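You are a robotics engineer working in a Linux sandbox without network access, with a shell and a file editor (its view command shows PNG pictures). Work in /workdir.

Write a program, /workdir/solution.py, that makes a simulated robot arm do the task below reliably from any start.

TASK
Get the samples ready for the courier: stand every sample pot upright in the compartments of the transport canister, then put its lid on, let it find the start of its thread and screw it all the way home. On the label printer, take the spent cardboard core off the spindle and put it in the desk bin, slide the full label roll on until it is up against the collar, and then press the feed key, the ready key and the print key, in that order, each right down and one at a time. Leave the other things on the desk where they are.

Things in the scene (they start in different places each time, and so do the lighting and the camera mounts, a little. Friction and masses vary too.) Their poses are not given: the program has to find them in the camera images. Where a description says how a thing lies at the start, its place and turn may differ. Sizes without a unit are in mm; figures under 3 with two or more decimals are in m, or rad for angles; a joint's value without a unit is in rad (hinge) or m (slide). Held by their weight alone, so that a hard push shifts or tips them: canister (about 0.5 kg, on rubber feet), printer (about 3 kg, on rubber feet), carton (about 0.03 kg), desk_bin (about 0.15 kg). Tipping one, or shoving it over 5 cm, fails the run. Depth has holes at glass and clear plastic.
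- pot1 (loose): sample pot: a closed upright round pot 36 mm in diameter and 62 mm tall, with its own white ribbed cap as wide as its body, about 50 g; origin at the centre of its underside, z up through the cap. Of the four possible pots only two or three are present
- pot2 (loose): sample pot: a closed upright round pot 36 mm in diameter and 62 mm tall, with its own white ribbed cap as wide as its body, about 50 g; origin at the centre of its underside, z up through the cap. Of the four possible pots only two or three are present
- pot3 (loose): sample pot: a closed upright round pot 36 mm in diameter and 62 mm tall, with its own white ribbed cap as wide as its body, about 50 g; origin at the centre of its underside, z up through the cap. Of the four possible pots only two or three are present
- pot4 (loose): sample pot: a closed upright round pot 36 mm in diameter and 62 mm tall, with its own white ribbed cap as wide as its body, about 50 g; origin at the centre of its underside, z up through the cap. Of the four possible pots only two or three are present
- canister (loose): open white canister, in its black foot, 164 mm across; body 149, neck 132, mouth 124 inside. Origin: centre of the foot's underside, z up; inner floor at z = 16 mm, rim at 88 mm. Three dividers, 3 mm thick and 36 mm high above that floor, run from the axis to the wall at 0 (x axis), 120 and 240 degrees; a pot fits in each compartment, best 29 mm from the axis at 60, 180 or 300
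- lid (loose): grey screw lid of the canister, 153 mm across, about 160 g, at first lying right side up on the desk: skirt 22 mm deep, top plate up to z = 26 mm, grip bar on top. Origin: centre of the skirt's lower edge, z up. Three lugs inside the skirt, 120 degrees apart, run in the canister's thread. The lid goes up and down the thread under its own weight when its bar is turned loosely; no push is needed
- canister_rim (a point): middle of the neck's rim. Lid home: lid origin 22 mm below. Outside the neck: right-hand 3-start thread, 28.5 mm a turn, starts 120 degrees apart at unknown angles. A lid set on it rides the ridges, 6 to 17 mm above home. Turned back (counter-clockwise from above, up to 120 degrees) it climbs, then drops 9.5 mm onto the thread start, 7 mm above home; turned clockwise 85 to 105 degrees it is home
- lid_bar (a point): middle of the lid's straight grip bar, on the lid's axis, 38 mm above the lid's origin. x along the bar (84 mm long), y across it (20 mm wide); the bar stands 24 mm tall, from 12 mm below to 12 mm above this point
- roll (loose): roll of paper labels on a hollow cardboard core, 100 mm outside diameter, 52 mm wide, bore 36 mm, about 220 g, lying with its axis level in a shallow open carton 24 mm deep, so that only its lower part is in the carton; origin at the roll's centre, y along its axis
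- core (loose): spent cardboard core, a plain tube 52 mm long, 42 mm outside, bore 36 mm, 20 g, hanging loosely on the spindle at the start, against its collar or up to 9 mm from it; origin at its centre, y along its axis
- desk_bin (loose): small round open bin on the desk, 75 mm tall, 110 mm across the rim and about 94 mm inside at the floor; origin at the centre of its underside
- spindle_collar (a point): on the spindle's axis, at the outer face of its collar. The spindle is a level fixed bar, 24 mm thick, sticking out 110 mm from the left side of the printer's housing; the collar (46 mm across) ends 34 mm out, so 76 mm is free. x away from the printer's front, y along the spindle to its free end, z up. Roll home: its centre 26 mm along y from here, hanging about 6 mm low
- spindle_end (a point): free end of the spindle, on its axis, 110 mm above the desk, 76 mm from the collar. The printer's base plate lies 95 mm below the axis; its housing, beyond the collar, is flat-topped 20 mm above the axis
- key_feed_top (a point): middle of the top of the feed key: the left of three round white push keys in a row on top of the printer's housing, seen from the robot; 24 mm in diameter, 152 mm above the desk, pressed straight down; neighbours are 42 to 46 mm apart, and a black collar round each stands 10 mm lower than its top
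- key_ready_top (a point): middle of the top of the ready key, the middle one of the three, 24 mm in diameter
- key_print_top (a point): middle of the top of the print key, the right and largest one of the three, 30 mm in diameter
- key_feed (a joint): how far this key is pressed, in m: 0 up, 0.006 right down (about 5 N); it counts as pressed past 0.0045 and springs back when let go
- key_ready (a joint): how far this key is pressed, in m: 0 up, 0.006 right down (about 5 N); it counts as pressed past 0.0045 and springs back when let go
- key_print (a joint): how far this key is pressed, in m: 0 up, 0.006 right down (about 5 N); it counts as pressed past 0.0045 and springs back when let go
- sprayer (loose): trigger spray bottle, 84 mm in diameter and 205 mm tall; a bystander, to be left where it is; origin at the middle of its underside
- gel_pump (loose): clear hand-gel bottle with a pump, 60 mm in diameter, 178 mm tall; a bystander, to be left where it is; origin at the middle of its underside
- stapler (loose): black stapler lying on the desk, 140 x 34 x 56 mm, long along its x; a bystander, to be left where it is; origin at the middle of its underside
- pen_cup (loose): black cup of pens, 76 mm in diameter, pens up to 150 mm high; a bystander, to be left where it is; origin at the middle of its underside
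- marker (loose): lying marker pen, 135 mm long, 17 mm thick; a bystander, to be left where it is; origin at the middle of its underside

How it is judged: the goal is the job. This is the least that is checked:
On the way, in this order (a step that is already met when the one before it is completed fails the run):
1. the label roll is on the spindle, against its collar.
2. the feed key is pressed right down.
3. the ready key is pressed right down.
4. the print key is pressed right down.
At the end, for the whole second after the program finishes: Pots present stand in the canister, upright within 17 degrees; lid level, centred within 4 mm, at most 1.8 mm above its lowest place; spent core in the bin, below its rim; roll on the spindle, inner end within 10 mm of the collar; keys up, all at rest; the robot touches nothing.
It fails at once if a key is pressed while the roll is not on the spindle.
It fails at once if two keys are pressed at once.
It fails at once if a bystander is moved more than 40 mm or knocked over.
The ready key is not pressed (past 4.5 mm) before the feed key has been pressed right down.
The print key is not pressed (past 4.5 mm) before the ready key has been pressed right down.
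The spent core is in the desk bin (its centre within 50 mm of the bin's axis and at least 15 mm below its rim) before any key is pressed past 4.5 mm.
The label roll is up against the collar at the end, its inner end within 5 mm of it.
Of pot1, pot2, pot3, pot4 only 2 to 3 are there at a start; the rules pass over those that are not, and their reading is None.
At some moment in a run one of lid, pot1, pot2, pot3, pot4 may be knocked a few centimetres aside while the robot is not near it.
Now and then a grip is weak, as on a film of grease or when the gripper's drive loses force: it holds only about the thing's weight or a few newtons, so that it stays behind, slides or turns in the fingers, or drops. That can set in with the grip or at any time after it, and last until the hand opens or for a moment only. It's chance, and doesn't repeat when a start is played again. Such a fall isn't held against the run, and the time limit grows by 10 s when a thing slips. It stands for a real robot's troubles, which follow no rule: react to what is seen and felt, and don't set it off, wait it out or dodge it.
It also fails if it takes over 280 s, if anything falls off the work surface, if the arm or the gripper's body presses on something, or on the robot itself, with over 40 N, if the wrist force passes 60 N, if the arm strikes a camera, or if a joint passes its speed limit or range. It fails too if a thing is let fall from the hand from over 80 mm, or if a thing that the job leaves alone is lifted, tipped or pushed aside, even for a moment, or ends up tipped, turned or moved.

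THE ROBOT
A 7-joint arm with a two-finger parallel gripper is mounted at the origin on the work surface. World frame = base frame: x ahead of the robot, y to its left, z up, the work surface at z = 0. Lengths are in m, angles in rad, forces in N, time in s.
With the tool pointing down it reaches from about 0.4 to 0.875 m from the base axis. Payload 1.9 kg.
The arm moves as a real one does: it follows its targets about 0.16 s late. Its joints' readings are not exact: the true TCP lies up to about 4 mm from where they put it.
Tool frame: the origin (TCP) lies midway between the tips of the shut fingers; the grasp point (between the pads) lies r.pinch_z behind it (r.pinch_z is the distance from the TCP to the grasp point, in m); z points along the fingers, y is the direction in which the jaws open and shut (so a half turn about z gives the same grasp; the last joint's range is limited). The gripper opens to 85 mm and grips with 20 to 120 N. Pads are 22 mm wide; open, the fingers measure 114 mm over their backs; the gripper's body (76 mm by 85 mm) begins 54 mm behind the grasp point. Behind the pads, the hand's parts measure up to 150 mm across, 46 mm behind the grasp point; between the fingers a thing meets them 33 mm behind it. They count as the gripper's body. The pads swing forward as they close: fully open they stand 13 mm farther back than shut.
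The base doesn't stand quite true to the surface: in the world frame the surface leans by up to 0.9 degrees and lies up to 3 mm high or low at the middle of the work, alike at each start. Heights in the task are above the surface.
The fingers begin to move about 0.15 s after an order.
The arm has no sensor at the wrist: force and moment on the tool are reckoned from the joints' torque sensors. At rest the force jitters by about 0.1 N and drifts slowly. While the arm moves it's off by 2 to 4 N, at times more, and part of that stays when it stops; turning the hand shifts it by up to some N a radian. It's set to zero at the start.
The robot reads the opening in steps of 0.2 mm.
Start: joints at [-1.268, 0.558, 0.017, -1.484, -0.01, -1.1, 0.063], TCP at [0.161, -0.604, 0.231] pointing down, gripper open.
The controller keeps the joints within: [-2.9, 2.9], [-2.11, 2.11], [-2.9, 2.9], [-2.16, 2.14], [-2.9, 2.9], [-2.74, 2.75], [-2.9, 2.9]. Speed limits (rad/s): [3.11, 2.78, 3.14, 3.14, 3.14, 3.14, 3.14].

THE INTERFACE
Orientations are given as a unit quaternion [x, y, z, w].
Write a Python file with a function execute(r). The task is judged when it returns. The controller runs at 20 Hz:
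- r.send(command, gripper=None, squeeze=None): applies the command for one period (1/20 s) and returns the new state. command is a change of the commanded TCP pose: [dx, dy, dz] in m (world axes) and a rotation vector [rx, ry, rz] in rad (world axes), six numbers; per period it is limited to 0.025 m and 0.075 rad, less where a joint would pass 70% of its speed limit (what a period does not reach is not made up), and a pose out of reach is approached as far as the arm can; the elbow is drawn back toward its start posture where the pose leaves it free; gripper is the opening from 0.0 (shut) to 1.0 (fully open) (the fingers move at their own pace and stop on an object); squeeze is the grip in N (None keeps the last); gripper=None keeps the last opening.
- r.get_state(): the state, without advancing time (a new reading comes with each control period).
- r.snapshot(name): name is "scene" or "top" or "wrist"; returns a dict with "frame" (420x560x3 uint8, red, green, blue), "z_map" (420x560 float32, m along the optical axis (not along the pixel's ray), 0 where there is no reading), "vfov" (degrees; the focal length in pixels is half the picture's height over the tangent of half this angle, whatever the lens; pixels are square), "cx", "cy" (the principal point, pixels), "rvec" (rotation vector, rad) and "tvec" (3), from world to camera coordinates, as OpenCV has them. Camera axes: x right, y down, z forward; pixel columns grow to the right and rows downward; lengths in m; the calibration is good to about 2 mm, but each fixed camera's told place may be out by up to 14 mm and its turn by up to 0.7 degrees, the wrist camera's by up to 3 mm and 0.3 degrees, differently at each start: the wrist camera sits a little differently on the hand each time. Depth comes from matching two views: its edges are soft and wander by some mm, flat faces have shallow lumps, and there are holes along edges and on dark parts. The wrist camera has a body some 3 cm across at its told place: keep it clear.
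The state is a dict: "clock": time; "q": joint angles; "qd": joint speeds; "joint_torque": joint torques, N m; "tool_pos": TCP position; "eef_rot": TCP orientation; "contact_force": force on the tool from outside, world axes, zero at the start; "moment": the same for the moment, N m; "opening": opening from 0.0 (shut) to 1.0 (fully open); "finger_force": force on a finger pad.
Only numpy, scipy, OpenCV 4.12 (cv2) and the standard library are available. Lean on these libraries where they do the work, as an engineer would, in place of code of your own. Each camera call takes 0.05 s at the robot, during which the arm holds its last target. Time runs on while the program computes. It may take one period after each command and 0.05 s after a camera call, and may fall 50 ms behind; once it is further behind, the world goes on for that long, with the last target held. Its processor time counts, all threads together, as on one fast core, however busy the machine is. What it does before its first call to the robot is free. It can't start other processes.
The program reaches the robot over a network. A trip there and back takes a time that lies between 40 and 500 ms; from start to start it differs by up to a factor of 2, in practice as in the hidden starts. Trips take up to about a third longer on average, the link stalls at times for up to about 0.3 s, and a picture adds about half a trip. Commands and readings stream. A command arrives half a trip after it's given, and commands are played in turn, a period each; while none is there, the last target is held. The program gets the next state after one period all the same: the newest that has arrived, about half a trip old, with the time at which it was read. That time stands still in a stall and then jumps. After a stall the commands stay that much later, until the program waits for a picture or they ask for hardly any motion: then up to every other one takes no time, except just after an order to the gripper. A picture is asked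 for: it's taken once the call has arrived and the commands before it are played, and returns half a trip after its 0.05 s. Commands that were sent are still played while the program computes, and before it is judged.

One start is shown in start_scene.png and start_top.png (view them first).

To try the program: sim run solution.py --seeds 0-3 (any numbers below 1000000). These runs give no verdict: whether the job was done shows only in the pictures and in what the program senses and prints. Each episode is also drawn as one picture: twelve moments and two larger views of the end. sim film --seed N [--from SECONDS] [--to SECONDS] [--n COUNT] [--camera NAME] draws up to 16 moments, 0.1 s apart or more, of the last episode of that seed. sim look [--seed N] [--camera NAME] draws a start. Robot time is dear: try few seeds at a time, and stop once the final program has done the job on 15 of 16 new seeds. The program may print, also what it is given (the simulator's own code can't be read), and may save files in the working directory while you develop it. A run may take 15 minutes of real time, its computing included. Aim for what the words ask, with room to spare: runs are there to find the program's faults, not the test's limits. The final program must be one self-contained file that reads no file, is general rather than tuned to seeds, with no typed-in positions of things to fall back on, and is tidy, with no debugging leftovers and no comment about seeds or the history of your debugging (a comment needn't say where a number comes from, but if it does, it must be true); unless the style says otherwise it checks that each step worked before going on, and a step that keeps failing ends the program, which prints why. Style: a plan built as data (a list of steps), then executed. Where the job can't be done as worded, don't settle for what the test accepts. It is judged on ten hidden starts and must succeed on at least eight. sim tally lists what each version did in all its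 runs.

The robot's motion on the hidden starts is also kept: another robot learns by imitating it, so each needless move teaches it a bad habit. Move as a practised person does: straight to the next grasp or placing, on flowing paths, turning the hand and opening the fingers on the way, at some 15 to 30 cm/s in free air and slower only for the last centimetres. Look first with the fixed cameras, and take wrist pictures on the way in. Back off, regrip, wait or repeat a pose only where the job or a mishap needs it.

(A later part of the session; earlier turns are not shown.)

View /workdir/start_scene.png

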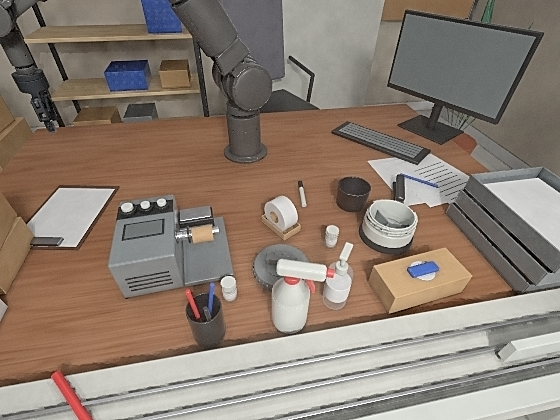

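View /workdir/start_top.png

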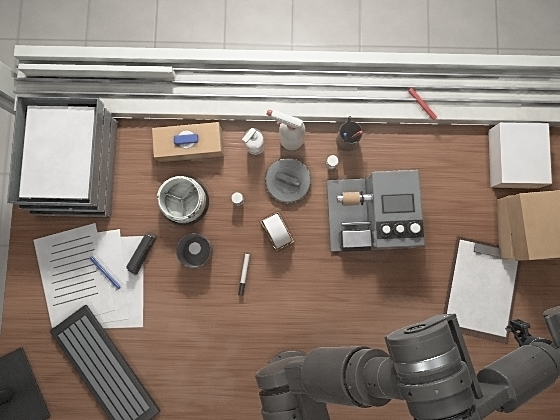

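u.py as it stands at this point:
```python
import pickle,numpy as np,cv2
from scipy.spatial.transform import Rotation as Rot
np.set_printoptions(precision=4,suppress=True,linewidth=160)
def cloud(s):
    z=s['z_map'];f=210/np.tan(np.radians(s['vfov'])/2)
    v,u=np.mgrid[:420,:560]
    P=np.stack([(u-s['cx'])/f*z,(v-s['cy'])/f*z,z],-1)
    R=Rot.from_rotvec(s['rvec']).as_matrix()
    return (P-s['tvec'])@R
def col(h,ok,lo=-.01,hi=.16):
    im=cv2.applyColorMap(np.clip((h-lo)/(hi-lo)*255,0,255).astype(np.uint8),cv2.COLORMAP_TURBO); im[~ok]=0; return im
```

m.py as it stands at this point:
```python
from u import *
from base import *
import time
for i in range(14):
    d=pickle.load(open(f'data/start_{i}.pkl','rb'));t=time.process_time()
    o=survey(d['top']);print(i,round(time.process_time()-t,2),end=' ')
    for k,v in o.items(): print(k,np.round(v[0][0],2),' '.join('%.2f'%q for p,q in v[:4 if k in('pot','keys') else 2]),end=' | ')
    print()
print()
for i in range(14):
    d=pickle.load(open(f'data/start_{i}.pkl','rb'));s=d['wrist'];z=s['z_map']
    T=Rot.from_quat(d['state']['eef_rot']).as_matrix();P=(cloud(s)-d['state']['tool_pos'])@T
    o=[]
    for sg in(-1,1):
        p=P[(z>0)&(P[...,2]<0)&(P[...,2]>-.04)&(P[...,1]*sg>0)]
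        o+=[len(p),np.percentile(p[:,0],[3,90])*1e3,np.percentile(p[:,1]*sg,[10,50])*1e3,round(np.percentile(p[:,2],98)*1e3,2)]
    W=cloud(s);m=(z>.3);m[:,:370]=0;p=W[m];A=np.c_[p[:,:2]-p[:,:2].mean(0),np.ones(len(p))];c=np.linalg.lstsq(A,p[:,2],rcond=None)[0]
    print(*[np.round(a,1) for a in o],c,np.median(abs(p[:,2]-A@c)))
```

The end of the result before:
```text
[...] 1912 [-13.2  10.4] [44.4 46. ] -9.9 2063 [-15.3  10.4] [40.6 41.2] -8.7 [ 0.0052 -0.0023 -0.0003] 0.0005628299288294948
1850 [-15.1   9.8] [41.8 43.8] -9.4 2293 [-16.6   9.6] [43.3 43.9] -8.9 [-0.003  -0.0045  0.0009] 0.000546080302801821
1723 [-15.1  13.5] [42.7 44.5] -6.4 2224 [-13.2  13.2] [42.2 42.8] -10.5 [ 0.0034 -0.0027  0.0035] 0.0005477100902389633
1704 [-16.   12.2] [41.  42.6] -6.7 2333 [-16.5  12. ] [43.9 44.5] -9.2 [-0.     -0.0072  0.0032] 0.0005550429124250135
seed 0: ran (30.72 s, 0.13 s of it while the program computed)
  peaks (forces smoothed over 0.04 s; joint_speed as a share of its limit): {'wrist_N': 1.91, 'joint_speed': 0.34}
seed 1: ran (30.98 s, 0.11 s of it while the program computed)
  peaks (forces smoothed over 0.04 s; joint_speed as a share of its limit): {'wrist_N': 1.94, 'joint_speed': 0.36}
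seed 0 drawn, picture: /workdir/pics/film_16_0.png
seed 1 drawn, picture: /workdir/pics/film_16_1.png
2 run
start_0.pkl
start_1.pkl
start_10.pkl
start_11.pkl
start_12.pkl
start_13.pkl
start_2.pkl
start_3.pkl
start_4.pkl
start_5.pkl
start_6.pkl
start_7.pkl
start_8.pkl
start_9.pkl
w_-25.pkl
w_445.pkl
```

```bash
cd /workdir; cat > m.py <<'E'
from u import *
log,shots,o=pickle.load(open('data/w_-25.pkl','rb'))
ims=[]
for t,s,st in shots:
    if t in('keys','core','roll','pot','can','lid','bin','shut','pot0','can0'):
        P=cloud(s);ims.append(np.hstack([s['frame'][...,::-1],col(P[...,2],s['z_map']>0)]))
cv2.imwrite('pics/a.png',np.vstack([np.hstack(ims[i:i+2]) for i in range(0,10,2)]))
for k,(p,g,s) in enumerate(log[:110:2]): print(k*2,round(s['clock'],3),p,(s['tool_pos']-p)*1e3,s['contact_force'].round(1),s['moment'].round(2))
print([(round(s['clock'],2),round(s['opening']*85,1),round(s['finger_force'],1)) for p,g,s in log[-52:]])
E
python3 m.py
```

View /workdir/pics/a.png

View /workdir/pics/film_16_0.png

```text
0 0.517 [ 0.1606 -0.6036  0.2304] [-0.0209 -0.1439  0.8773] [-0.5 -0.8 -0. ] [-0.13  0.1  -0.04]
2 0.617 [ 0.1615 -0.6027  0.2305] [-0.9175 -1.0896  0.7193] [-0.5 -0.8 -0. ] [-0.12  0.1  -0.04]
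4 0.717 [ 0.1646 -0.5994  0.231 ] [-4.0472 -4.3634  0.3149] [-0.5 -0.7 -0.1] [-0.13  0.1  -0.04]
6 0.817 [ 0.1708 -0.5929  0.2318] [-10.2108 -10.9228  -0.2003] [-0.4 -0.3  0.2] [-0.03  0.04 -0.01]
8 0.917 [ 0.1806 -0.5826  0.2332] [-18.5225 -20.3059  -0.0364] [-0.5 -1.5 -0.1] [-0.18  0.09 -0.04]
10 1.017 [ 0.1942 -0.5683  0.235 ] [-27.1426 -28.9042  -1.7446] [-0.7 -0.3 -0.8] [-0.01  0.13 -0.  ]
12 1.117 [ 0.2115 -0.5503  0.2374] [-35.5825 -37.618   -3.4649] [-1.9 -0.1 -2.2] [-0.    0.39  0.01]
14 1.217 [ 0.2318 -0.5289  0.2402] [-43.5709 -46.2285  -4.7268] [ 0.3 -0.4 -1.3] [-0.04 -0.01 -0.01]
16 1.317 [ 0.2548 -0.5048  0.2433] [-51.0473 -54.0876  -5.5577] [-2.6  1.2 -1.6] [0.23 0.48 0.07]
18 1.417 [ 0.2796 -0.4788  0.2467] [-57.8075 -60.8046  -6.0441] [-2.4  1.  -1.4] [0.19 0.45 0.06]
20 1.517 [ 0.3053 -0.4518  0.2502] [-62.7561 -65.5406  -6.3619] [-2.5  0.   0.4] [0.02 0.38 0.03]
22 1.617 [ 0.331  -0.4249  0.2537] [-64.039  -67.4921  -6.5561] [-0.8 -0.8 -0.4] [-0.14  0.15 -0.03]
24 1.717 [ 0.3557 -0.3989  0.2571] [-62.9333 -66.7952  -6.4729] [-1.5  0.6 -2. ] [0.08 0.38 0.02]
26 1.817 [ 0.3787 -0.3748  0.2602] [-60.5822 -64.3998  -5.9677] [-1.4  0.1 -1.2] [-0.    0.29  0.  ]
28 1.917 [ 0.3991 -0.3534  0.263 ] [-55.4716 -60.0162  -5.2761] [-1.6  1.  -1.3] [0.15 0.38 0.05]
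30 2.017 [ 0.4163 -0.3354  0.2654] [-48.0361 -53.9413  -4.3557] [-3.9  1.1 -1.1] [0.18 0.78 0.09]
32 2.117 [ 0.4299 -0.3211  0.2672] [-40.2863 -45.2466  -3.4106] [-3.9  0.4 -1.6] [0.03 0.8  0.05]
34 2.217 [ 0.4397 -0.3108  0.2686] [-32.7256 -34.7344  -3.3713] [-5.4  0.3 -1.9] [-0.    1.07  0.07]
36 2.317 [ 0.4459 -0.3043  0.2694] [-25.9182 -23.3368  -4.0534] [-2.6  0.2 -0.8] [-0.03  0.52  0.02]
38 2.417 [ 0.4491 -0.301   0.2699] [-19.001  -13.3916  -3.4056] [-4.   0.9 -1.2] [0.08 0.73 0.06]
40 2.517 [ 0.45 -0.3   0.27] [-10.1511  -7.1052   0.0161] [-2.7 -0.3 -1.3] [-0.1   0.57  0.01]
42 2.617 [ 0.4502 -0.3002  0.2699] [-4.3358 -2.5996  2.3168] [-2.4  0.8 -0.6] [0.11 0.47 0.07]
44 2.717 [ 0.4537 -0.3039  0.2685] [-4.2988  3.9306  3.5453] [-4.   0.6 -2.1] [0.04 0.79 0.08]
46 2.817 [ 0.4636 -0.3143  0.2646] [-11.9835  15.4873   6.6703] [-4.1  0.5 -0.9] [0.03 0.75 0.06]
48 2.917 [ 0.479  -0.3305  0.2585] [-25.416   27.7472  12.2959] [-3.1  2.2 -0.9] [0.3  0.55 0.11]
50 3.017 [ 0.4965 -0.349   0.2515] [-36.3093  37.0563  17.4353] [-3.5  1.4 -1.9] [0.21 0.64 0.08]
52 3.117 [ 0.5119 -0.3652  0.2454] [-39.5988  39.4815  19.0995] [-2.8  1.5 -1.2] [0.24 0.52 0.07]
54 3.217 [ 0.5218 -0.3756  0.2415] [-33.9459  33.6848  16.0966] [-1.3  1.3  0.6] [0.24 0.21 0.06]
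56 3.317 [ 0.5253 -0.3793  0.2401] [-22.3626  21.1007   9.7761] [-1.   0.8 -0.1] [0.21 0.22 0.05]
58 3.417 [ 0.5255 -0.3795  0.2399] [-11.0862   8.7146   3.4622] [ 0.  -0.  -1.9] [0.07 0.13 0.01]
60 3.517 [ 0.5255 -0.3795  0.2374] [-4.6215  1.8209  2.2743] [-0.1  1.1 -0.9] [0.26 0.08 0.07]
62 3.617 [ 0.5255 -0.3795  0.2317] [-1.6228  0.1187  7.6221] [ 0.2 -0.6 -2.7] [-0.06  0.11 -0.03]
64 3.717 [ 0.5255 -0.3795  0.2251] [-0.894   0.0856 14.5174] [ 0.5 -0.1 -2.4] [ 0.02  0.02 -0.  ]
66 3.817 [ 0.5255 -0.3795  0.2209] [ 0.9356 -0.7073 17.1527] [ 1.6 -1.2 -0.7] [-0.2  -0.22 -0.04]
68 3.917 [ 0.5255 -0.3795  0.22  ] [ 3.6564 -2.2293 13.6944] [ 1.   0.4 -0.1] [ 0.1  -0.08  0.04]
70 4.2 [ 0.5255 -0.3795  0.22  ] [ 0.9075 -0.3094  1.9863] [ 1.5  1.3 -0.2] [ 0.22 -0.25  0.08]
72 4.3 [ 0.5255 -0.3795  0.22  ] [ 0.6902 -0.1722  1.563 ] [ 2.5  0.7 -0.8] [ 0.14 -0.38  0.07]
74 4.4 [ 0.5255 -0.3795  0.22  ] [ 0.4608 -0.0316  1.2655] [ 1.5  0.4 -1.5] [ 0.07 -0.19  0.04]
76 4.5 [ 0.5255 -0.3795  0.22  ] [0.2801 0.1373 1.0038] [ 2.   0.2 -0.9] [ 0.04 -0.28  0.03]
78 4.6 [ 0.5255 -0.3795  0.22  ] [-0.1822 -0.2252  0.8566] [ 1.8  0.3 -0.7] [ 0.04 -0.25  0.03]
80 4.883 [ 0.5255 -0.3795  0.2209] [-0.0069  0.0206 -0.635 ] [ 0.7 -0.1 -1.3] [-0.01 -0.07 -0.  ]
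82 4.983 [ 0.5255 -0.3795  0.2251] [ 0.08    0.1064 -4.9225] [ 0.5 -0.2 -1.6] [-0.02 -0.02 -0.  ]
84 5.083 [ 0.5255 -0.3795  0.2317] [  0.2761   0.2598 -11.5409] [ 0.6 -0.2 -1.2] [-0.02 -0.04 -0.01]
86 5.183 [ 0.5255 -0.3795  0.2374] [ -0.2758   0.9788 -17.0316] [-0.5 -1.5 -0.6] [-0.26  0.13 -0.07]
88 5.283 [ 0.5255 -0.3795  0.2399] [ -2.8788   2.9198 -16.0818] [ 0.9 -0.4 -2.2] [-0.11 -0.12 -0.03]
90 5.383 [ 0.5258 -0.3792  0.24  ] [-2.2956  1.2334 -8.2318] [1.2 1.3 0.1] [ 0.22 -0.18  0.07]
92 5.483 [ 0.5314 -0.3731  0.24  ] [-6.6641 -5.8944 -2.2219] [ 1.4 -0.5 -1.4] [-0.06 -0.13 -0.01]
94 5.583 [ 0.5469 -0.3562  0.24  ] [-21.5893 -22.9367  -0.1152] [ 1.  -0.8 -1.9] [-0.1  -0.09 -0.02]
96 5.683 [ 0.5701 -0.3309  0.24  ] [-42.8894 -47.1033   1.0662] [-0.3 -3.1 -2.2] [-0.4   0.07 -0.09]
98 5.783 [ 0.5951 -0.3037  0.24  ] [-56.8722 -63.6524   3.7794] [ 0.1 -1.1 -0.8] [-0.06 -0.06  0.01]
100 5.883 [ 0.6151 -0.282   0.24  ] [-56.9467 -64.7224   5.5922] [ 1.1 -2.2 -0.3] [-0.32 -0.2  -0.06]
102 5.983 [ 0.6255 -0.2706  0.24  ] [-43.9756 -50.849    5.6142] [0.5 1.9 0. ] [ 0.32 -0.05  0.09]
104 6.083 [ 0.6275 -0.2685  0.24  ] [-24.3811 -29.0811   4.9218] [ 1.1  1.7 -3. ] [0.25 0.04 0.04]
106 6.183 [ 0.6275 -0.2685  0.2378] [ -9.7855 -12.3637   6.3707] [ 2.6  0.2 -0.9] [-0.04 -0.31 -0.01]
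108 6.283 [ 0.6275 -0.2685  0.2272] [-3.2796 -4.7463 15.88  ] [ 1.5  0.3 -1.8] [ 0.03 -0.15  0.  ]
[(26.55, 85.1, 0.0), (26.6, 85.1, 0.0), (26.65, 85.1, 0.0), (26.7, 85.1, 0.0), (26.75, 85.1, 0.0), (26.8, 85.1, 0.0), (26.85, 84.4, 0.0), (26.9, 78.4, 0.0), (26.92, 76.1, 0.0), (26.92, 76.1, 0.0), (26.92, 76.1, 0.0), (26.92, 76.1, 0.0), (27.15, 42.5, 0.0), (27.2, 34.7, 0.0), (27.25, 26.7, 0.0), (27.3, 18.9, 0.0), (27.35, 11.0, 0.0), (27.4, 3.4, 0.0), (27.45, 0.0, 0.0), (27.5, 0.0, 0.0), (27.55, 0.0, 0.0), (27.6, 0.0, 0.0), (27.65, 0.0, 0.0), (27.7, 0.0, 0.0), (27.75, 0.0, 0.0), (27.8, 0.0, 0.0), (27.85, 0.0, 0.0), (28.13, 0.0, 0.0), (28.18, 0.0, 0.0), (28.23, 0.0, 0.0), (28.28, 0.0, 0.0), (28.33, 0.5, 0.0), (28.38, 7.1, 0.0), (28.43, 14.5, 0.0), (28.48, 21.8, 0.0), (28.53, 29.4, 0.0), (28.58, 36.8, 0.0), (28.63, 44.4, 0.0), (28.68, 51.7, 0.0), (28.73, 59.1, 0.0), (28.78, 66.2, 0.0), (28.83, 73.1, 0.0), (28.88, 79.8, 0.0), (28.93, 84.6, 0.0), (28.98, 85.1, 0.0), (29.03, 85.1, 0.0), (29.08, 85.1, 0.0), (29.13, 85.1, 0.0), (29.18, 85.1, 0.0), (29.23, 85.1, 0.0), (29.28, 85.1, 0.0), (29.33, 85.1, 0.0)]
```

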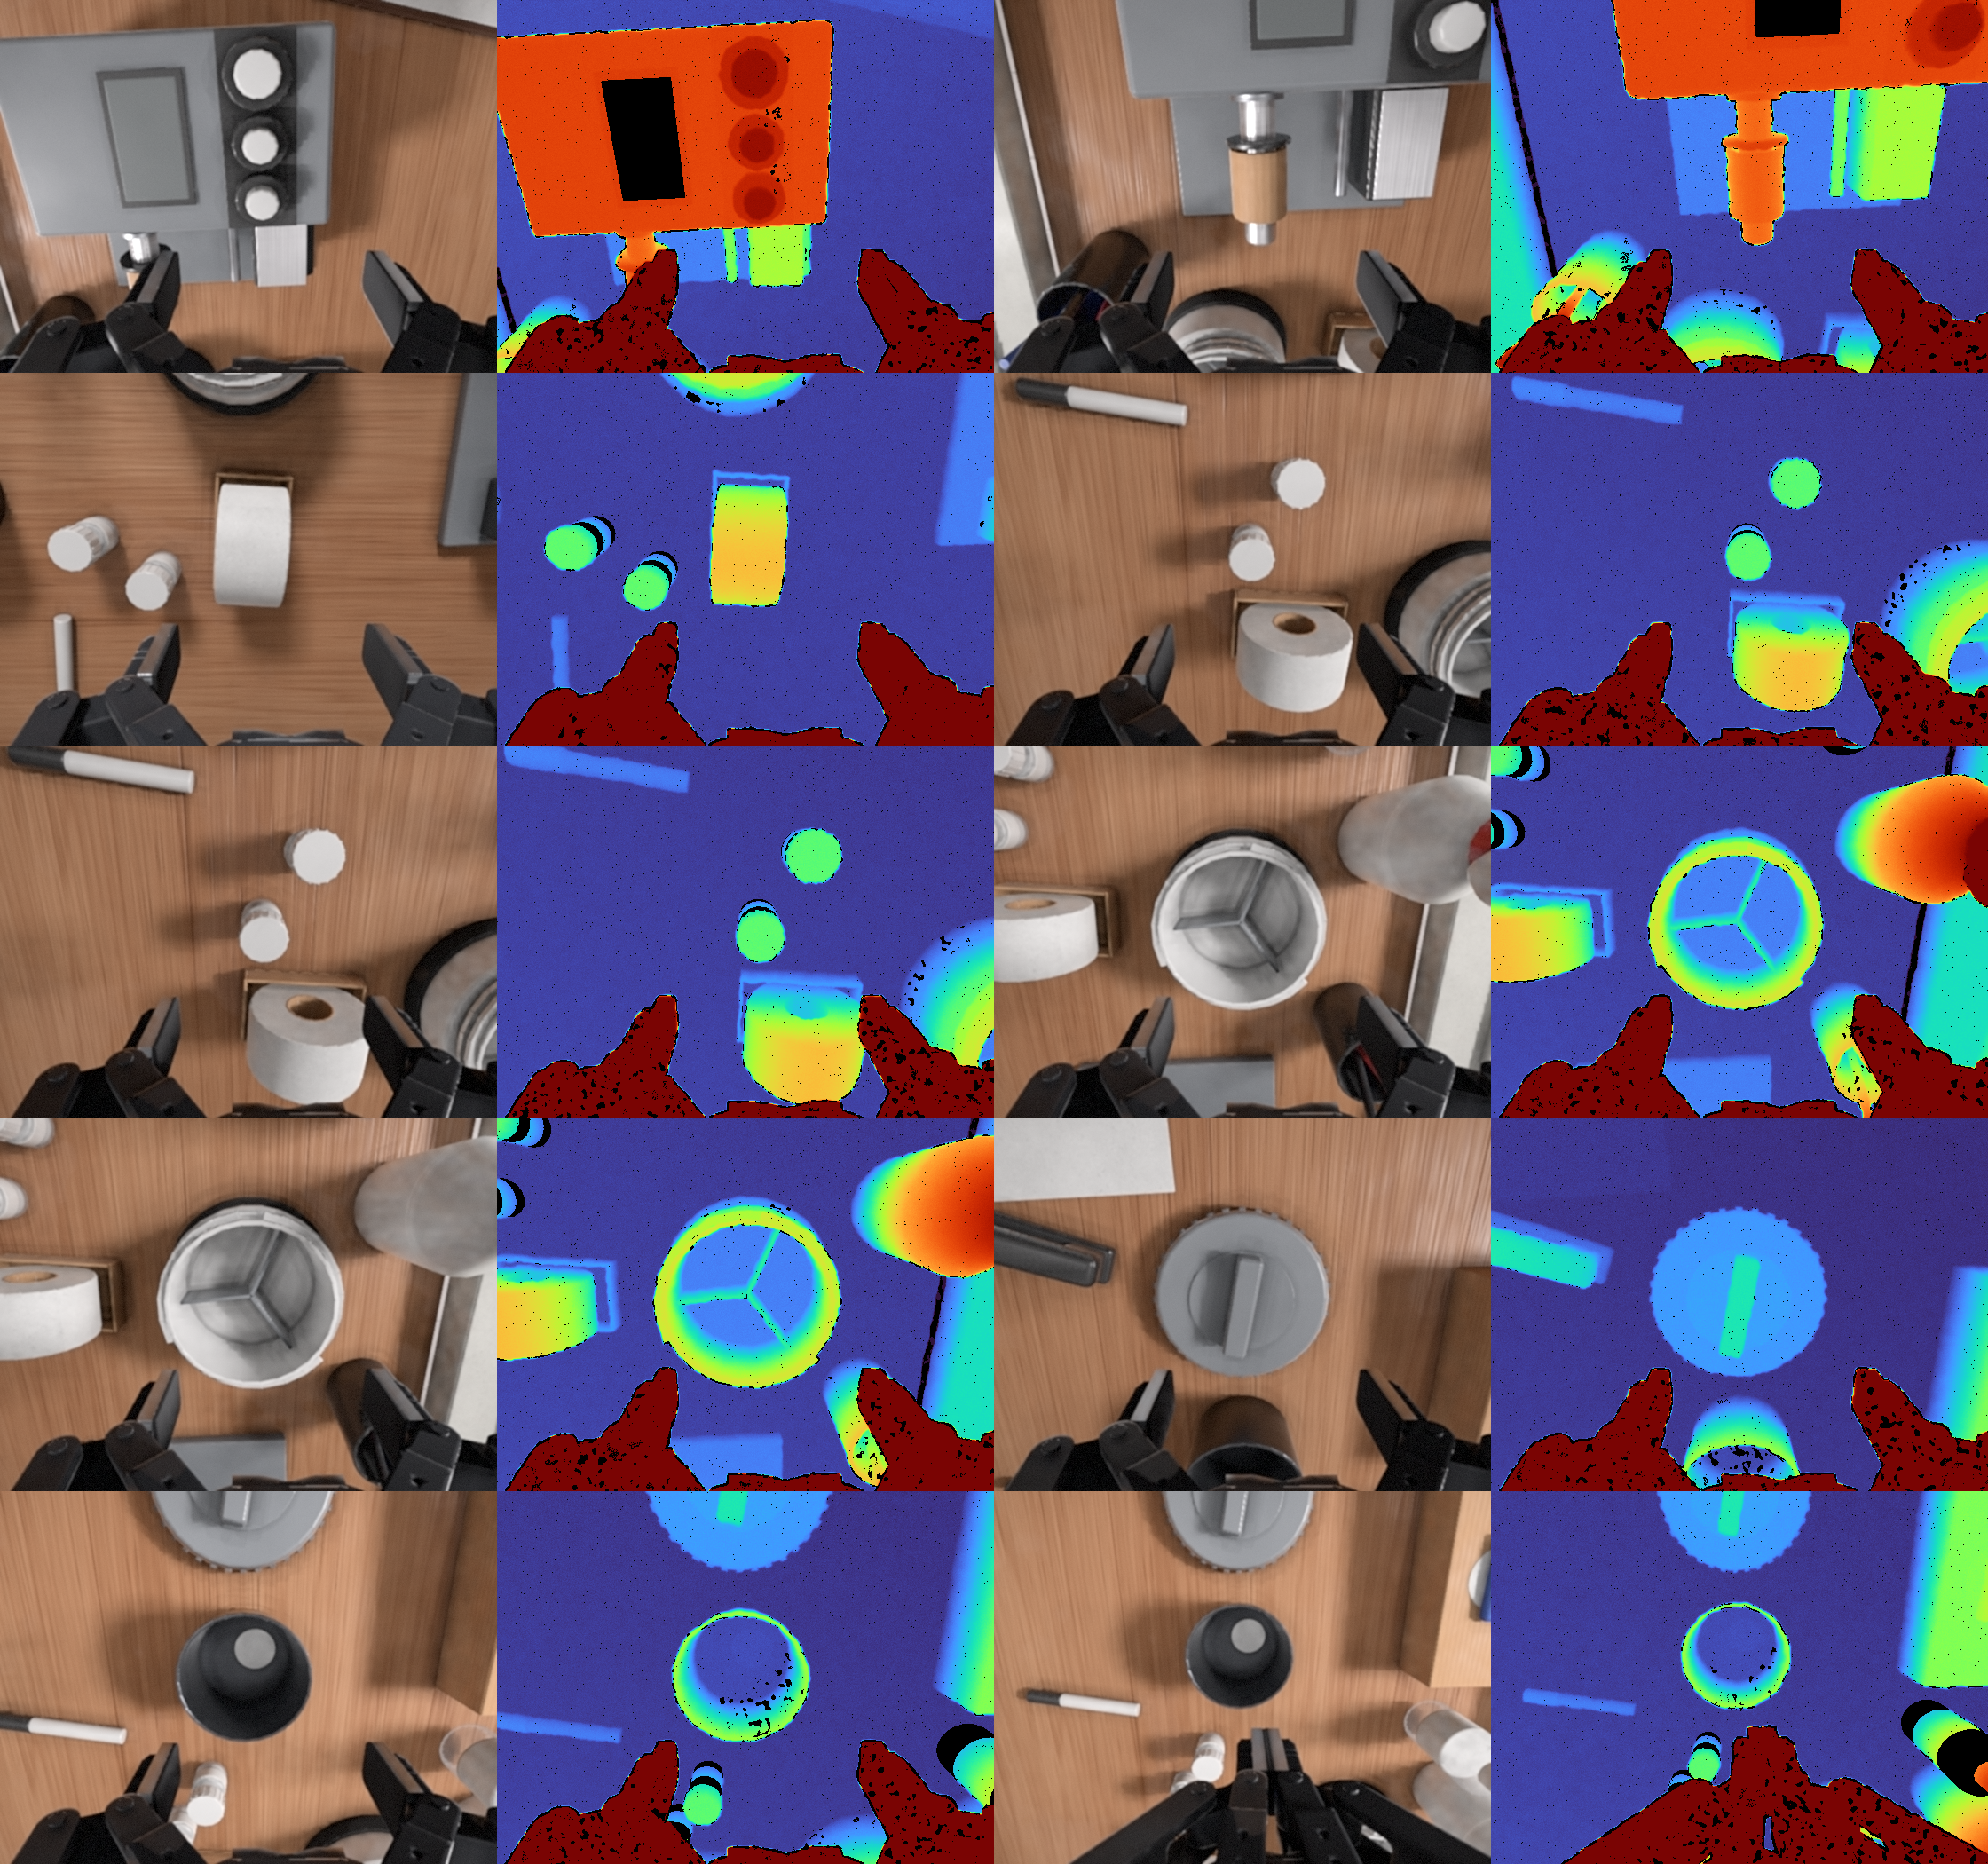

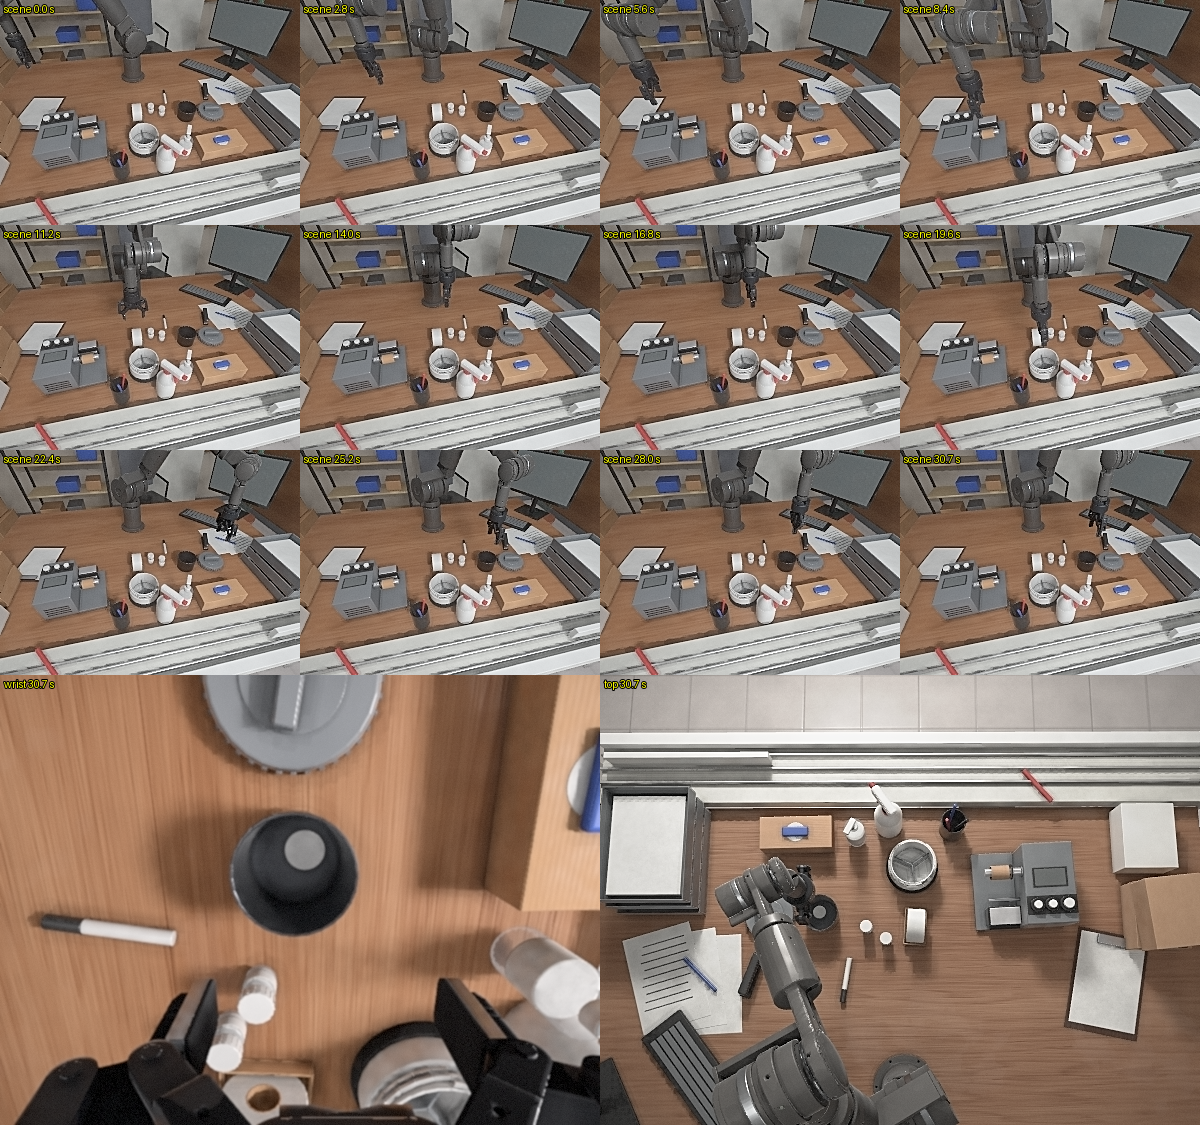

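```bash
cd /workdir; cat > m.py <<'E'
from u import *
from scipy.optimize import least_squares
ims=[]
for fn in('data/w_-25.pkl','data/w_445.pkl'):
  log,shots,o=pickle.load(open(fn,'rb'))
  for t,s,st in shots[1:]:
    P=cloud(s);ok=s['z_map']>0
    p=P[ok&(abs(P[...,2])<.012)]
    for k in range(5):
        A=np.c_[p[:,:2]-st['tool_pos'][:2],np.ones(len(p))];c=np.linalg.lstsq(A,p[:,2],rcond=None)[0];e=p[:,2]-A@c;p=p[abs(e)<2.5*e.std()]
    h=P[...,2]-(P[...,:2]-st['tool_pos'][:2])@c[:2]-c[2]
    print(t,st['tool_pos'],'plane',c,round(e.std(),5),end=' ')
    k=t.rstrip('0')
    if k in o:
        g=o[k][0][0];d=np.linalg.norm(P[...,:2]-g,axis=-1)
        if k=='pot':
            m=ok&(d<.04)&(h>.058);q=P[m];print(q.mean(0),np.median(h[m]),q.std(0)*2,end='')
        if k=='lid':
            m=ok&(d<.07)&(h>.046)&(h<.06);q=P[m];print(np.median(h[m]),cv2.minAreaRect((q[:,:2]*1e3).astype('f4')),end='')
            print([round(np.median(h[ok&(abs(np.linalg.norm(P[...,:2]-q[:,:2].mean(0),axis=-1)-r)<.002)])*1e3,1) for r in (.03,.04,.05,.06,.07,.074,.078)],end='')
        if k=='can':
            m=ok&(d<.09)&(h>.085)&(h<.095);q=P[m];x=least_squares(lambda x:np.linalg.norm(q[:,:2]-x[:2],axis=1)-x[2],[*g,.064],loss='soft_l1',f_scale=.002).x;print(x,np.median(h[m]),end='')
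        if t==k and fn.endswith('25.pkl') and k!='bin':
            im=np.zeros((440,440,3),np.uint8);ij=((g+.11-P[...,:2])/.0005).astype(int);m=ok&(ij>=0).all(-1)&(ij<440).all(-1)&(h<.16)&(s['z_map']>.17)
            oo=np.argsort(h[m]);im[tuple(ij[m][oo].T)]=col(h,ok)[m][oo];ims.append(im)
    print()
cv2.imwrite('pics/a.png',cv2.resize(np.vstack([np.hstack(ims[:3]),np.hstack(ims[3:])]),None,fx=1.5,fy=1.5))
E
python3 m.py
```

View /workdir/pics/a.png

```text
start [ 0.1606 -0.6038  0.2313] plane [ 0.0128 -0.0095  0.005 ] 0.00191 
keys0 [ 0.5268 -0.38    0.2232] plane [ 0.0057 -0.004   0.0022] 0.00074 
keys [ 0.5252 -0.3799  0.2205] plane [ 0.0056 -0.0041  0.0022] 0.00072 
core0 [ 0.6288 -0.2669  0.1931] plane [ 0.0057 -0.0036  0.0015] 0.0007 
core [ 0.6276 -0.2687  0.1906] plane [ 0.0057 -0.0036  0.0015] 0.0007 
roll0 [ 0.471  -0.0396  0.1754] plane [-0.0001  0.0003  0.0009] 0.00069 
roll [ 0.4675 -0.0413  0.1691] plane [-0.      0.0001  0.0009] 0.00068 
pot0 [0.4385 0.0551 0.148 ] plane [-0.0036 -0.0055  0.0004] 0.00068 [0.4358 0.0664 0.1995] 0.23787520672686385 [0.0463 0.0154 0.1478]
pot [0.4351 0.0541 0.1396] plane [-0.0036 -0.0056  0.0003] 0.00066 [0.4388 0.0651 0.1787] 0.21619670468912314 [0.0461 0.0154 0.1351]
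can0 [ 0.6721 -0.0246  0.1769] plane [-0.0036 -0.0057  0.0003] 0.00071 [ 0.6618 -0.0231  0.0642] 0.08714349321201642
can [ 0.6697 -0.0261  0.1713] plane [-0.0035 -0.0057  0.0003] 0.0007 [ 0.6617 -0.0231  0.0641] 0.08720285802457656
lid0 [0.5204 0.4226 0.1488] plane [-0.0051 -0.0037 -0.0019] 0.00075 0.049489521962708276 ((509.8490295410156, 414.8333740234375), (83.84930419921875, 18.73137092590332), 79.98126983642578)[np.float64(206.4), np.float64(190.6), np.float64(226.9), np.float64(190.8), np.float64(26.0), np.float64(25.0), np.float64(1.3)]
lid [0.5201 0.4181 0.142 ] plane [-0.005  -0.0038 -0.002 ] 0.00072 0.049492648145941204 ((510.3426208496094, 415.1742858886719), (83.286865234375, 19.2639102935791), 80.0202407836914)[np.float64(178.7), np.float64(130.7), np.float64(203.2), np.float64(26.8), np.float64(25.9), np.float64(24.5), np.float64(0.6)]
bin0 [0.526  0.2554 0.1766] plane [-0.0037 -0.0056 -0.0009] 0.00071 
bin [0.5255 0.2561 0.171 ] plane [-0.0037 -0.0057 -0.0009] 0.00069 
shut [0.5253 0.2569 0.241 ] plane [-0.0037 -0.0056 -0.0007] 0.00075 
start [ 0.1605 -0.6038  0.2313] plane [ 0.0103 -0.0093  0.0024] 0.0019 
keys0 [ 0.3965 -0.2451  0.2225] plane [ 0.0025 -0.004  -0.0005] 0.00074 
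keys [ 0.3961 -0.2447  0.2206] plane [ 0.0024 -0.004  -0.0005] 0.00073 
core0 [ 0.504  -0.091   0.1948] plane [ 0.0026 -0.0034 -0.0013] 0.00071 
core [ 0.5013 -0.0919  0.1908] plane [ 0.0027 -0.0035 -0.0013] 0.0007 
roll0 [0.5141 0.0525 0.175 ] plane [-0.0005 -0.0025 -0.002 ] 0.0007 
roll [0.5104 0.0513 0.1694] plane [-0.0005 -0.0026 -0.0019] 0.00069 
pot0 [0.5044 0.1427 0.1474] plane [-0.0008 -0.0055 -0.0024] 0.00071 [0.508  0.1502 0.2022] 0.24044397832427808 [0.046  0.0265 0.1445]
pot [0.5014 0.1404 0.1395] plane [-0.0007 -0.0056 -0.0023] 0.00069 [0.5153 0.1472 0.1817] 0.2171797407275355 [0.0489 0.0236 0.1191]
can0 [0.4998 0.4475 0.1765] plane [-0.0027 -0.003  -0.0043] 0.00081 [0.5045 0.4232 0.0645] 0.08739706223312518
can [0.4982 0.4446 0.1706] plane [-0.0027 -0.003  -0.0042] 0.00079 [0.5045 0.4231 0.0644] 0.08750050206182666
lid0 [0.6637 0.1447 0.148 ] plane [-0.0008 -0.0057 -0.0028] 0.0007 0.04992601141478664 ((668.5621948242188, 123.2003402709961), (21.129852294921875, 83.06734466552734), 65.66676330566406)[np.float64(238.3), np.float64(43.4), np.float64(209.8), np.float64(209.7), np.float64(26.4), np.float64(25.2), np.float64(17.5)]
lid [0.6608 0.1453 0.1417] plane [-0.0008 -0.0058 -0.0028] 0.00067 0.049901873412163344 ((668.5809936523438, 123.65870666503906), (21.040395736694336, 83.46985626220703), 66.17569732666016)[np.float64(216.6), np.float64(50.7), np.float64(184.2), np.float64(185.8), np.float64(26.4), np.float64(25.1), np.float64(18.6)]
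bin0 [0.4628 0.2855 0.1766] plane [-0.0008 -0.0059 -0.0033] 0.00071 
bin [0.4621 0.2858 0.1707] plane [-0.0007 -0.006  -0.0032] 0.00069 
shut [0.4626 0.2862 0.2414] plane [-0.0007 -0.006  -0.0034] 0.00077
```

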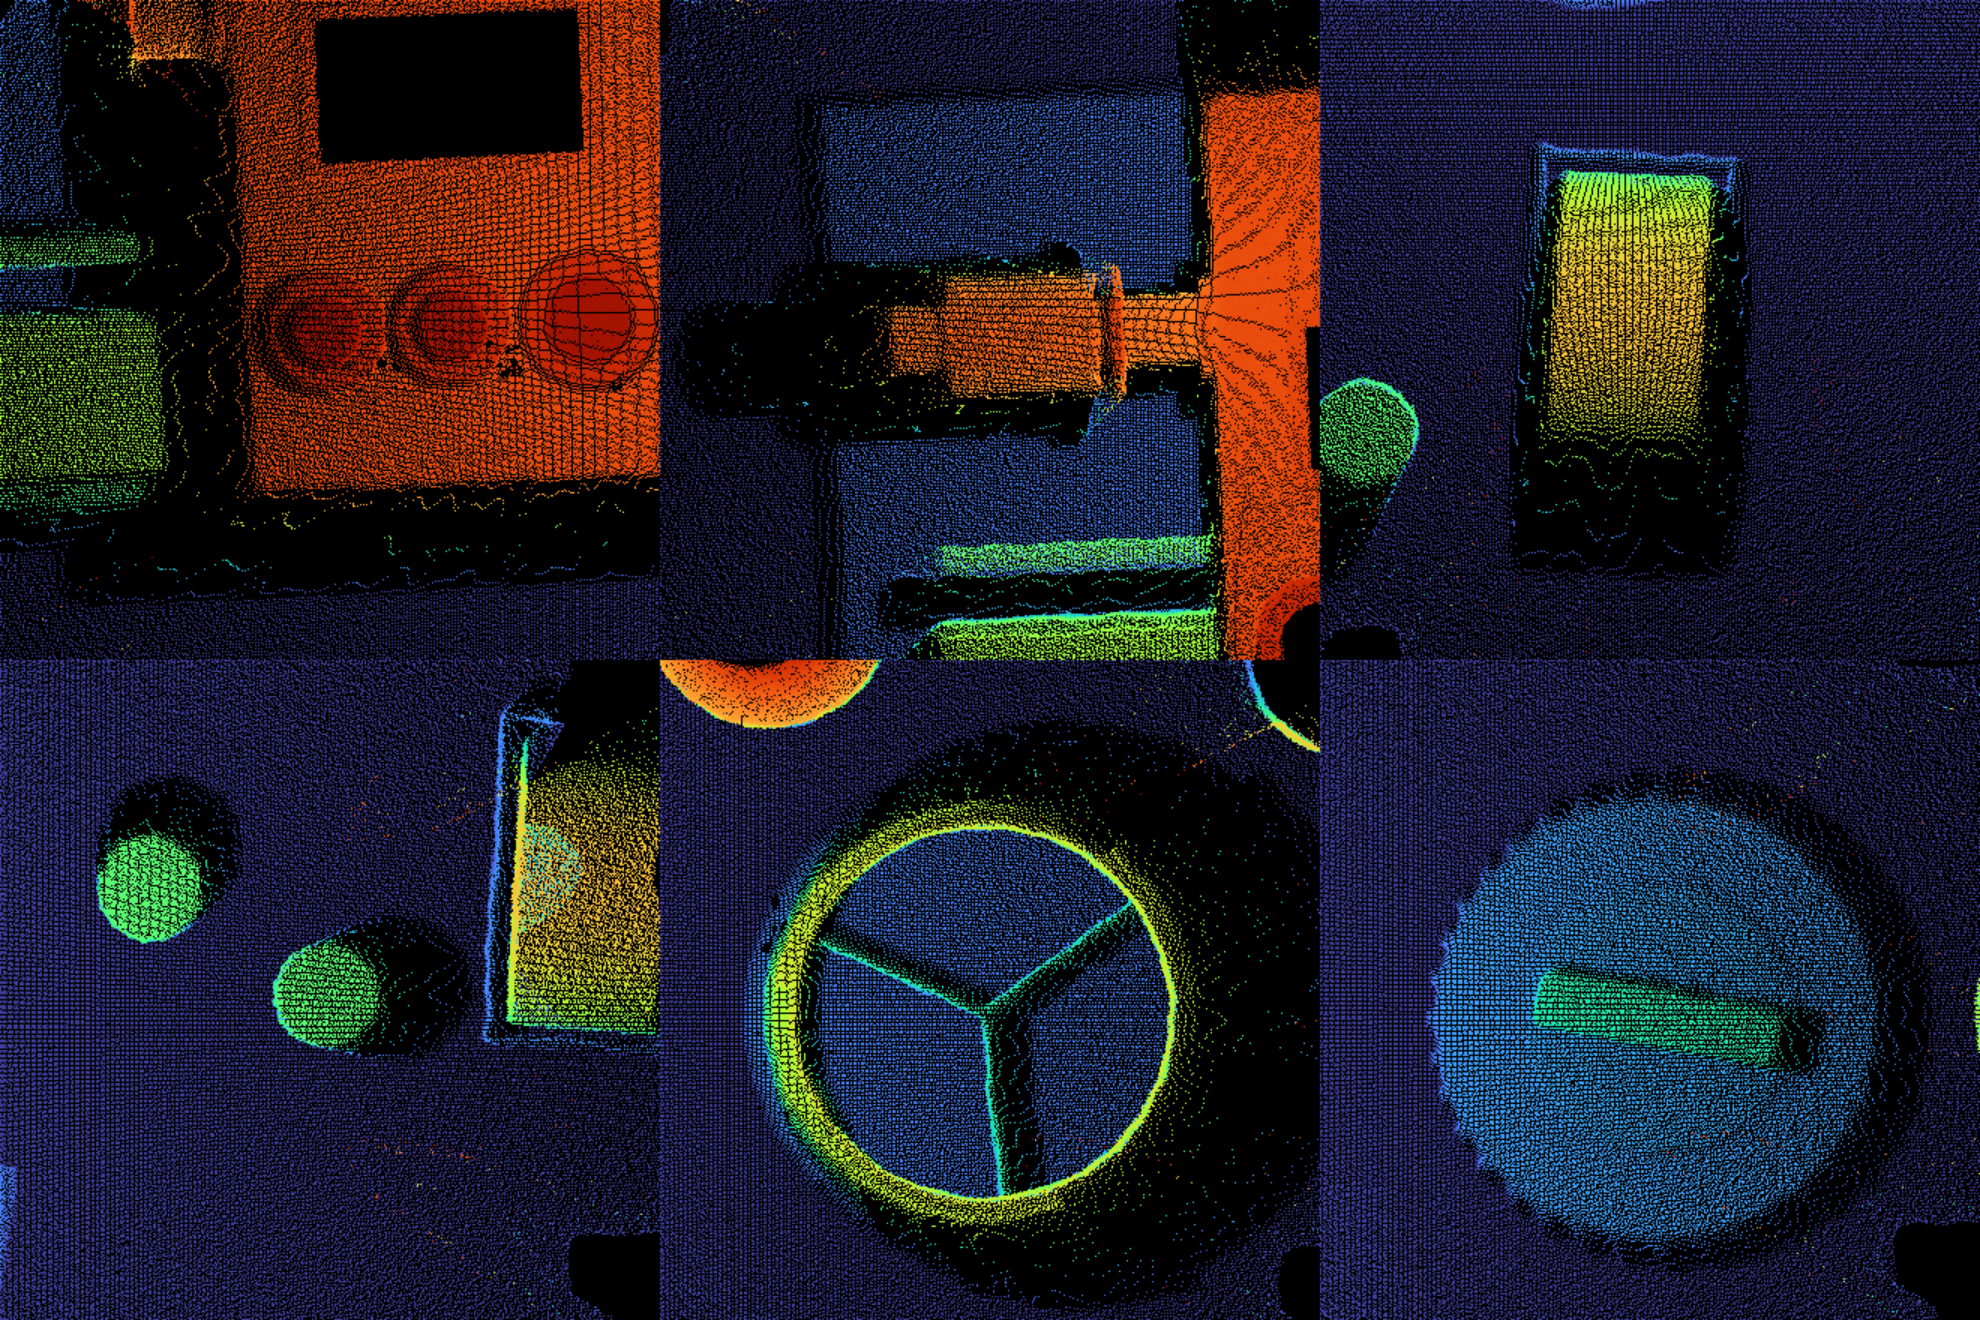

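```bash
cd /workdir; cat > m.py <<'E'
from u import *
ims=[];res=[]
for i in range(14):
    d=pickle.load(open(f'data/start_{i}.pkl','rb'));s=d['wrist'];z=s['z_map']
    T=Rot.from_quat(d['state']['eef_rot']).as_matrix();P=(cloud(s)-d['state']['tool_pos'])@T
    p=P[(z>0)&(P[...,2]<-.02)&(P[...,2]>-.042)&(abs(P[...,0])<.02)]
    q=p[abs(p[:,0])<.006];l,r=np.median(q[q[:,1]<0,1]),np.median(q[q[:,1]>0,1]);dy=(l+r)/2
    q=p[(abs(abs(p[:,1]-dy)-.0465)<.002)&(p[:,0]>.005)];dx=np.median(q[:,0])
    a=P[(z>0)&(P[...,2]<0)&(P[...,2]>-.03)&(abs(P[...,0]-dx)<.0015)&(abs(abs(P[...,1]-dy)-.046)<.002)]
    zt=[np.percentile(a[a[:,1]*k>0,2],97) for k in(-1,1)]
    W=cloud(s);m=(z>.3);m[:,:370]=0;w=W[m];e=-Rot.from_rotvec(s['rvec']).as_matrix().T@s['tvec'];A=np.c_[w[:,:2]-e[:2],np.ones(len(w))];k=abs(w[:,2])<.01;c=np.linalg.lstsq(A[k],w[k,2],rcond=None)[0]
    b=P[405:418,270:360][z[405:418,270:360]>0]
    res.append(np.r_[dx,dy,r-l,zt,c[2],np.median(b,0)]*1e3);print(res[-1].round(1))
print(np.mean(res,0),np.std(res,0));print(np.corrcoef(np.array(res).T)[5])
log,shots,o=pickle.load(open('data/w_-25.pkl','rb'))
for t,s,st in (shots[1],shots[-1]):
    P=(cloud(s)-st['tool_pos'])@Rot.from_quat(st['eef_rot']).as_matrix();ok=cv2.erode(((s['z_map']>0)&(s['z_map']<.19)).astype('u1'),np.ones((3,3)))>0
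    for t in range(0,100,8):
        q=P[ok&(abs(P[...,2]+t/1e3+.004)<.004)]
        if len(q)>20: print(t,np.percentile(q[:,0],99).round(3),np.percentile(abs(q[:,1]),99.5).round(3),end=' | ')
    print()
E
python3 m.py
```

```text
[ 10.8   1.   85.1 -18.8 -19.    3.8   9.8  -1.9 -77.1]
[ 10.8  -2.   85.8 -18.5 -17.3   1.2  10.1  -1.1 -77.5]
[ 12.5   0.   85.5 -16.3 -16.4  -0.9  12.4  -1.5 -79.4]
[ 12.6   0.2  85.3 -20.2 -18.7   3.9  12.2  -0.7 -79.4]
[  9.8   0.4  85.8 -17.1 -18.3   1.2   8.9  -0.2 -76.3]
[ 14.1   0.6  85.4 -16.9 -16.5   0.9  14.   -2.7 -80.8]
[ 11.4  -1.1  85.7 -17.7 -19.    2.3  10.8  -0.5 -78. ]
[ 12.1   0.9  85.3 -19.  -19.    4.1  11.5  -0.3 -78.7]
[ 12.2  -0.8  85.4 -19.  -19.1   2.   11.9  -1.8 -79. ]
[ 12.1   1.2  85.1 -17.6 -17.5   3.2  11.6  -0.8 -78.8]
[ 10.3  -1.9  85.4 -16.4 -16.4   0.6  10.   -1.7 -77.2]
[  9.6   0.6  85.8 -16.3 -17.7   0.4   9.   -1.6 -76.4]
[ 13.3  -0.2  85.3 -19.4 -20.4   4.2  12.9  -1.5 -80. ]
[ 12.    1.5  85.4 -19.4 -19.1   3.4  11.3  -1.8 -78.4]
[ 11.6855   0.0409  85.4554 -18.0424 -18.1801   2.1659  11.1683  -1.2896 -78.3505] [1.2609 1.0717 0.2257 1.2709 1.1885 1.576  1.436  0.6801 1.297 ]
[ 0.289   0.3751 -0.5959 -0.8522 -0.7928  1.      0.1633  0.2574 -0.2064]
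8 0.009 0.046 | 16 0.011 0.055 | 24 0.011 0.057 | 32 0.011 0.056 | 40 0.011 0.057 | 48 0.012 0.069 | 56 0.014 0.071 | 64 0.014 0.072 | 72 0.018 0.071 | 80 0.018 0.066 | 
0 0.011 0.009 | 8 0.011 0.014 | 16 0.011 0.014 | 24 0.011 0.014 | 32 0.011 0.021 | 40 0.014 0.034 | 48 0.014 0.037 | 56 0.013 0.042 | 64 0.018 0.049 | 72 0.018 0.054 | 80 0.018 0.052 |
```

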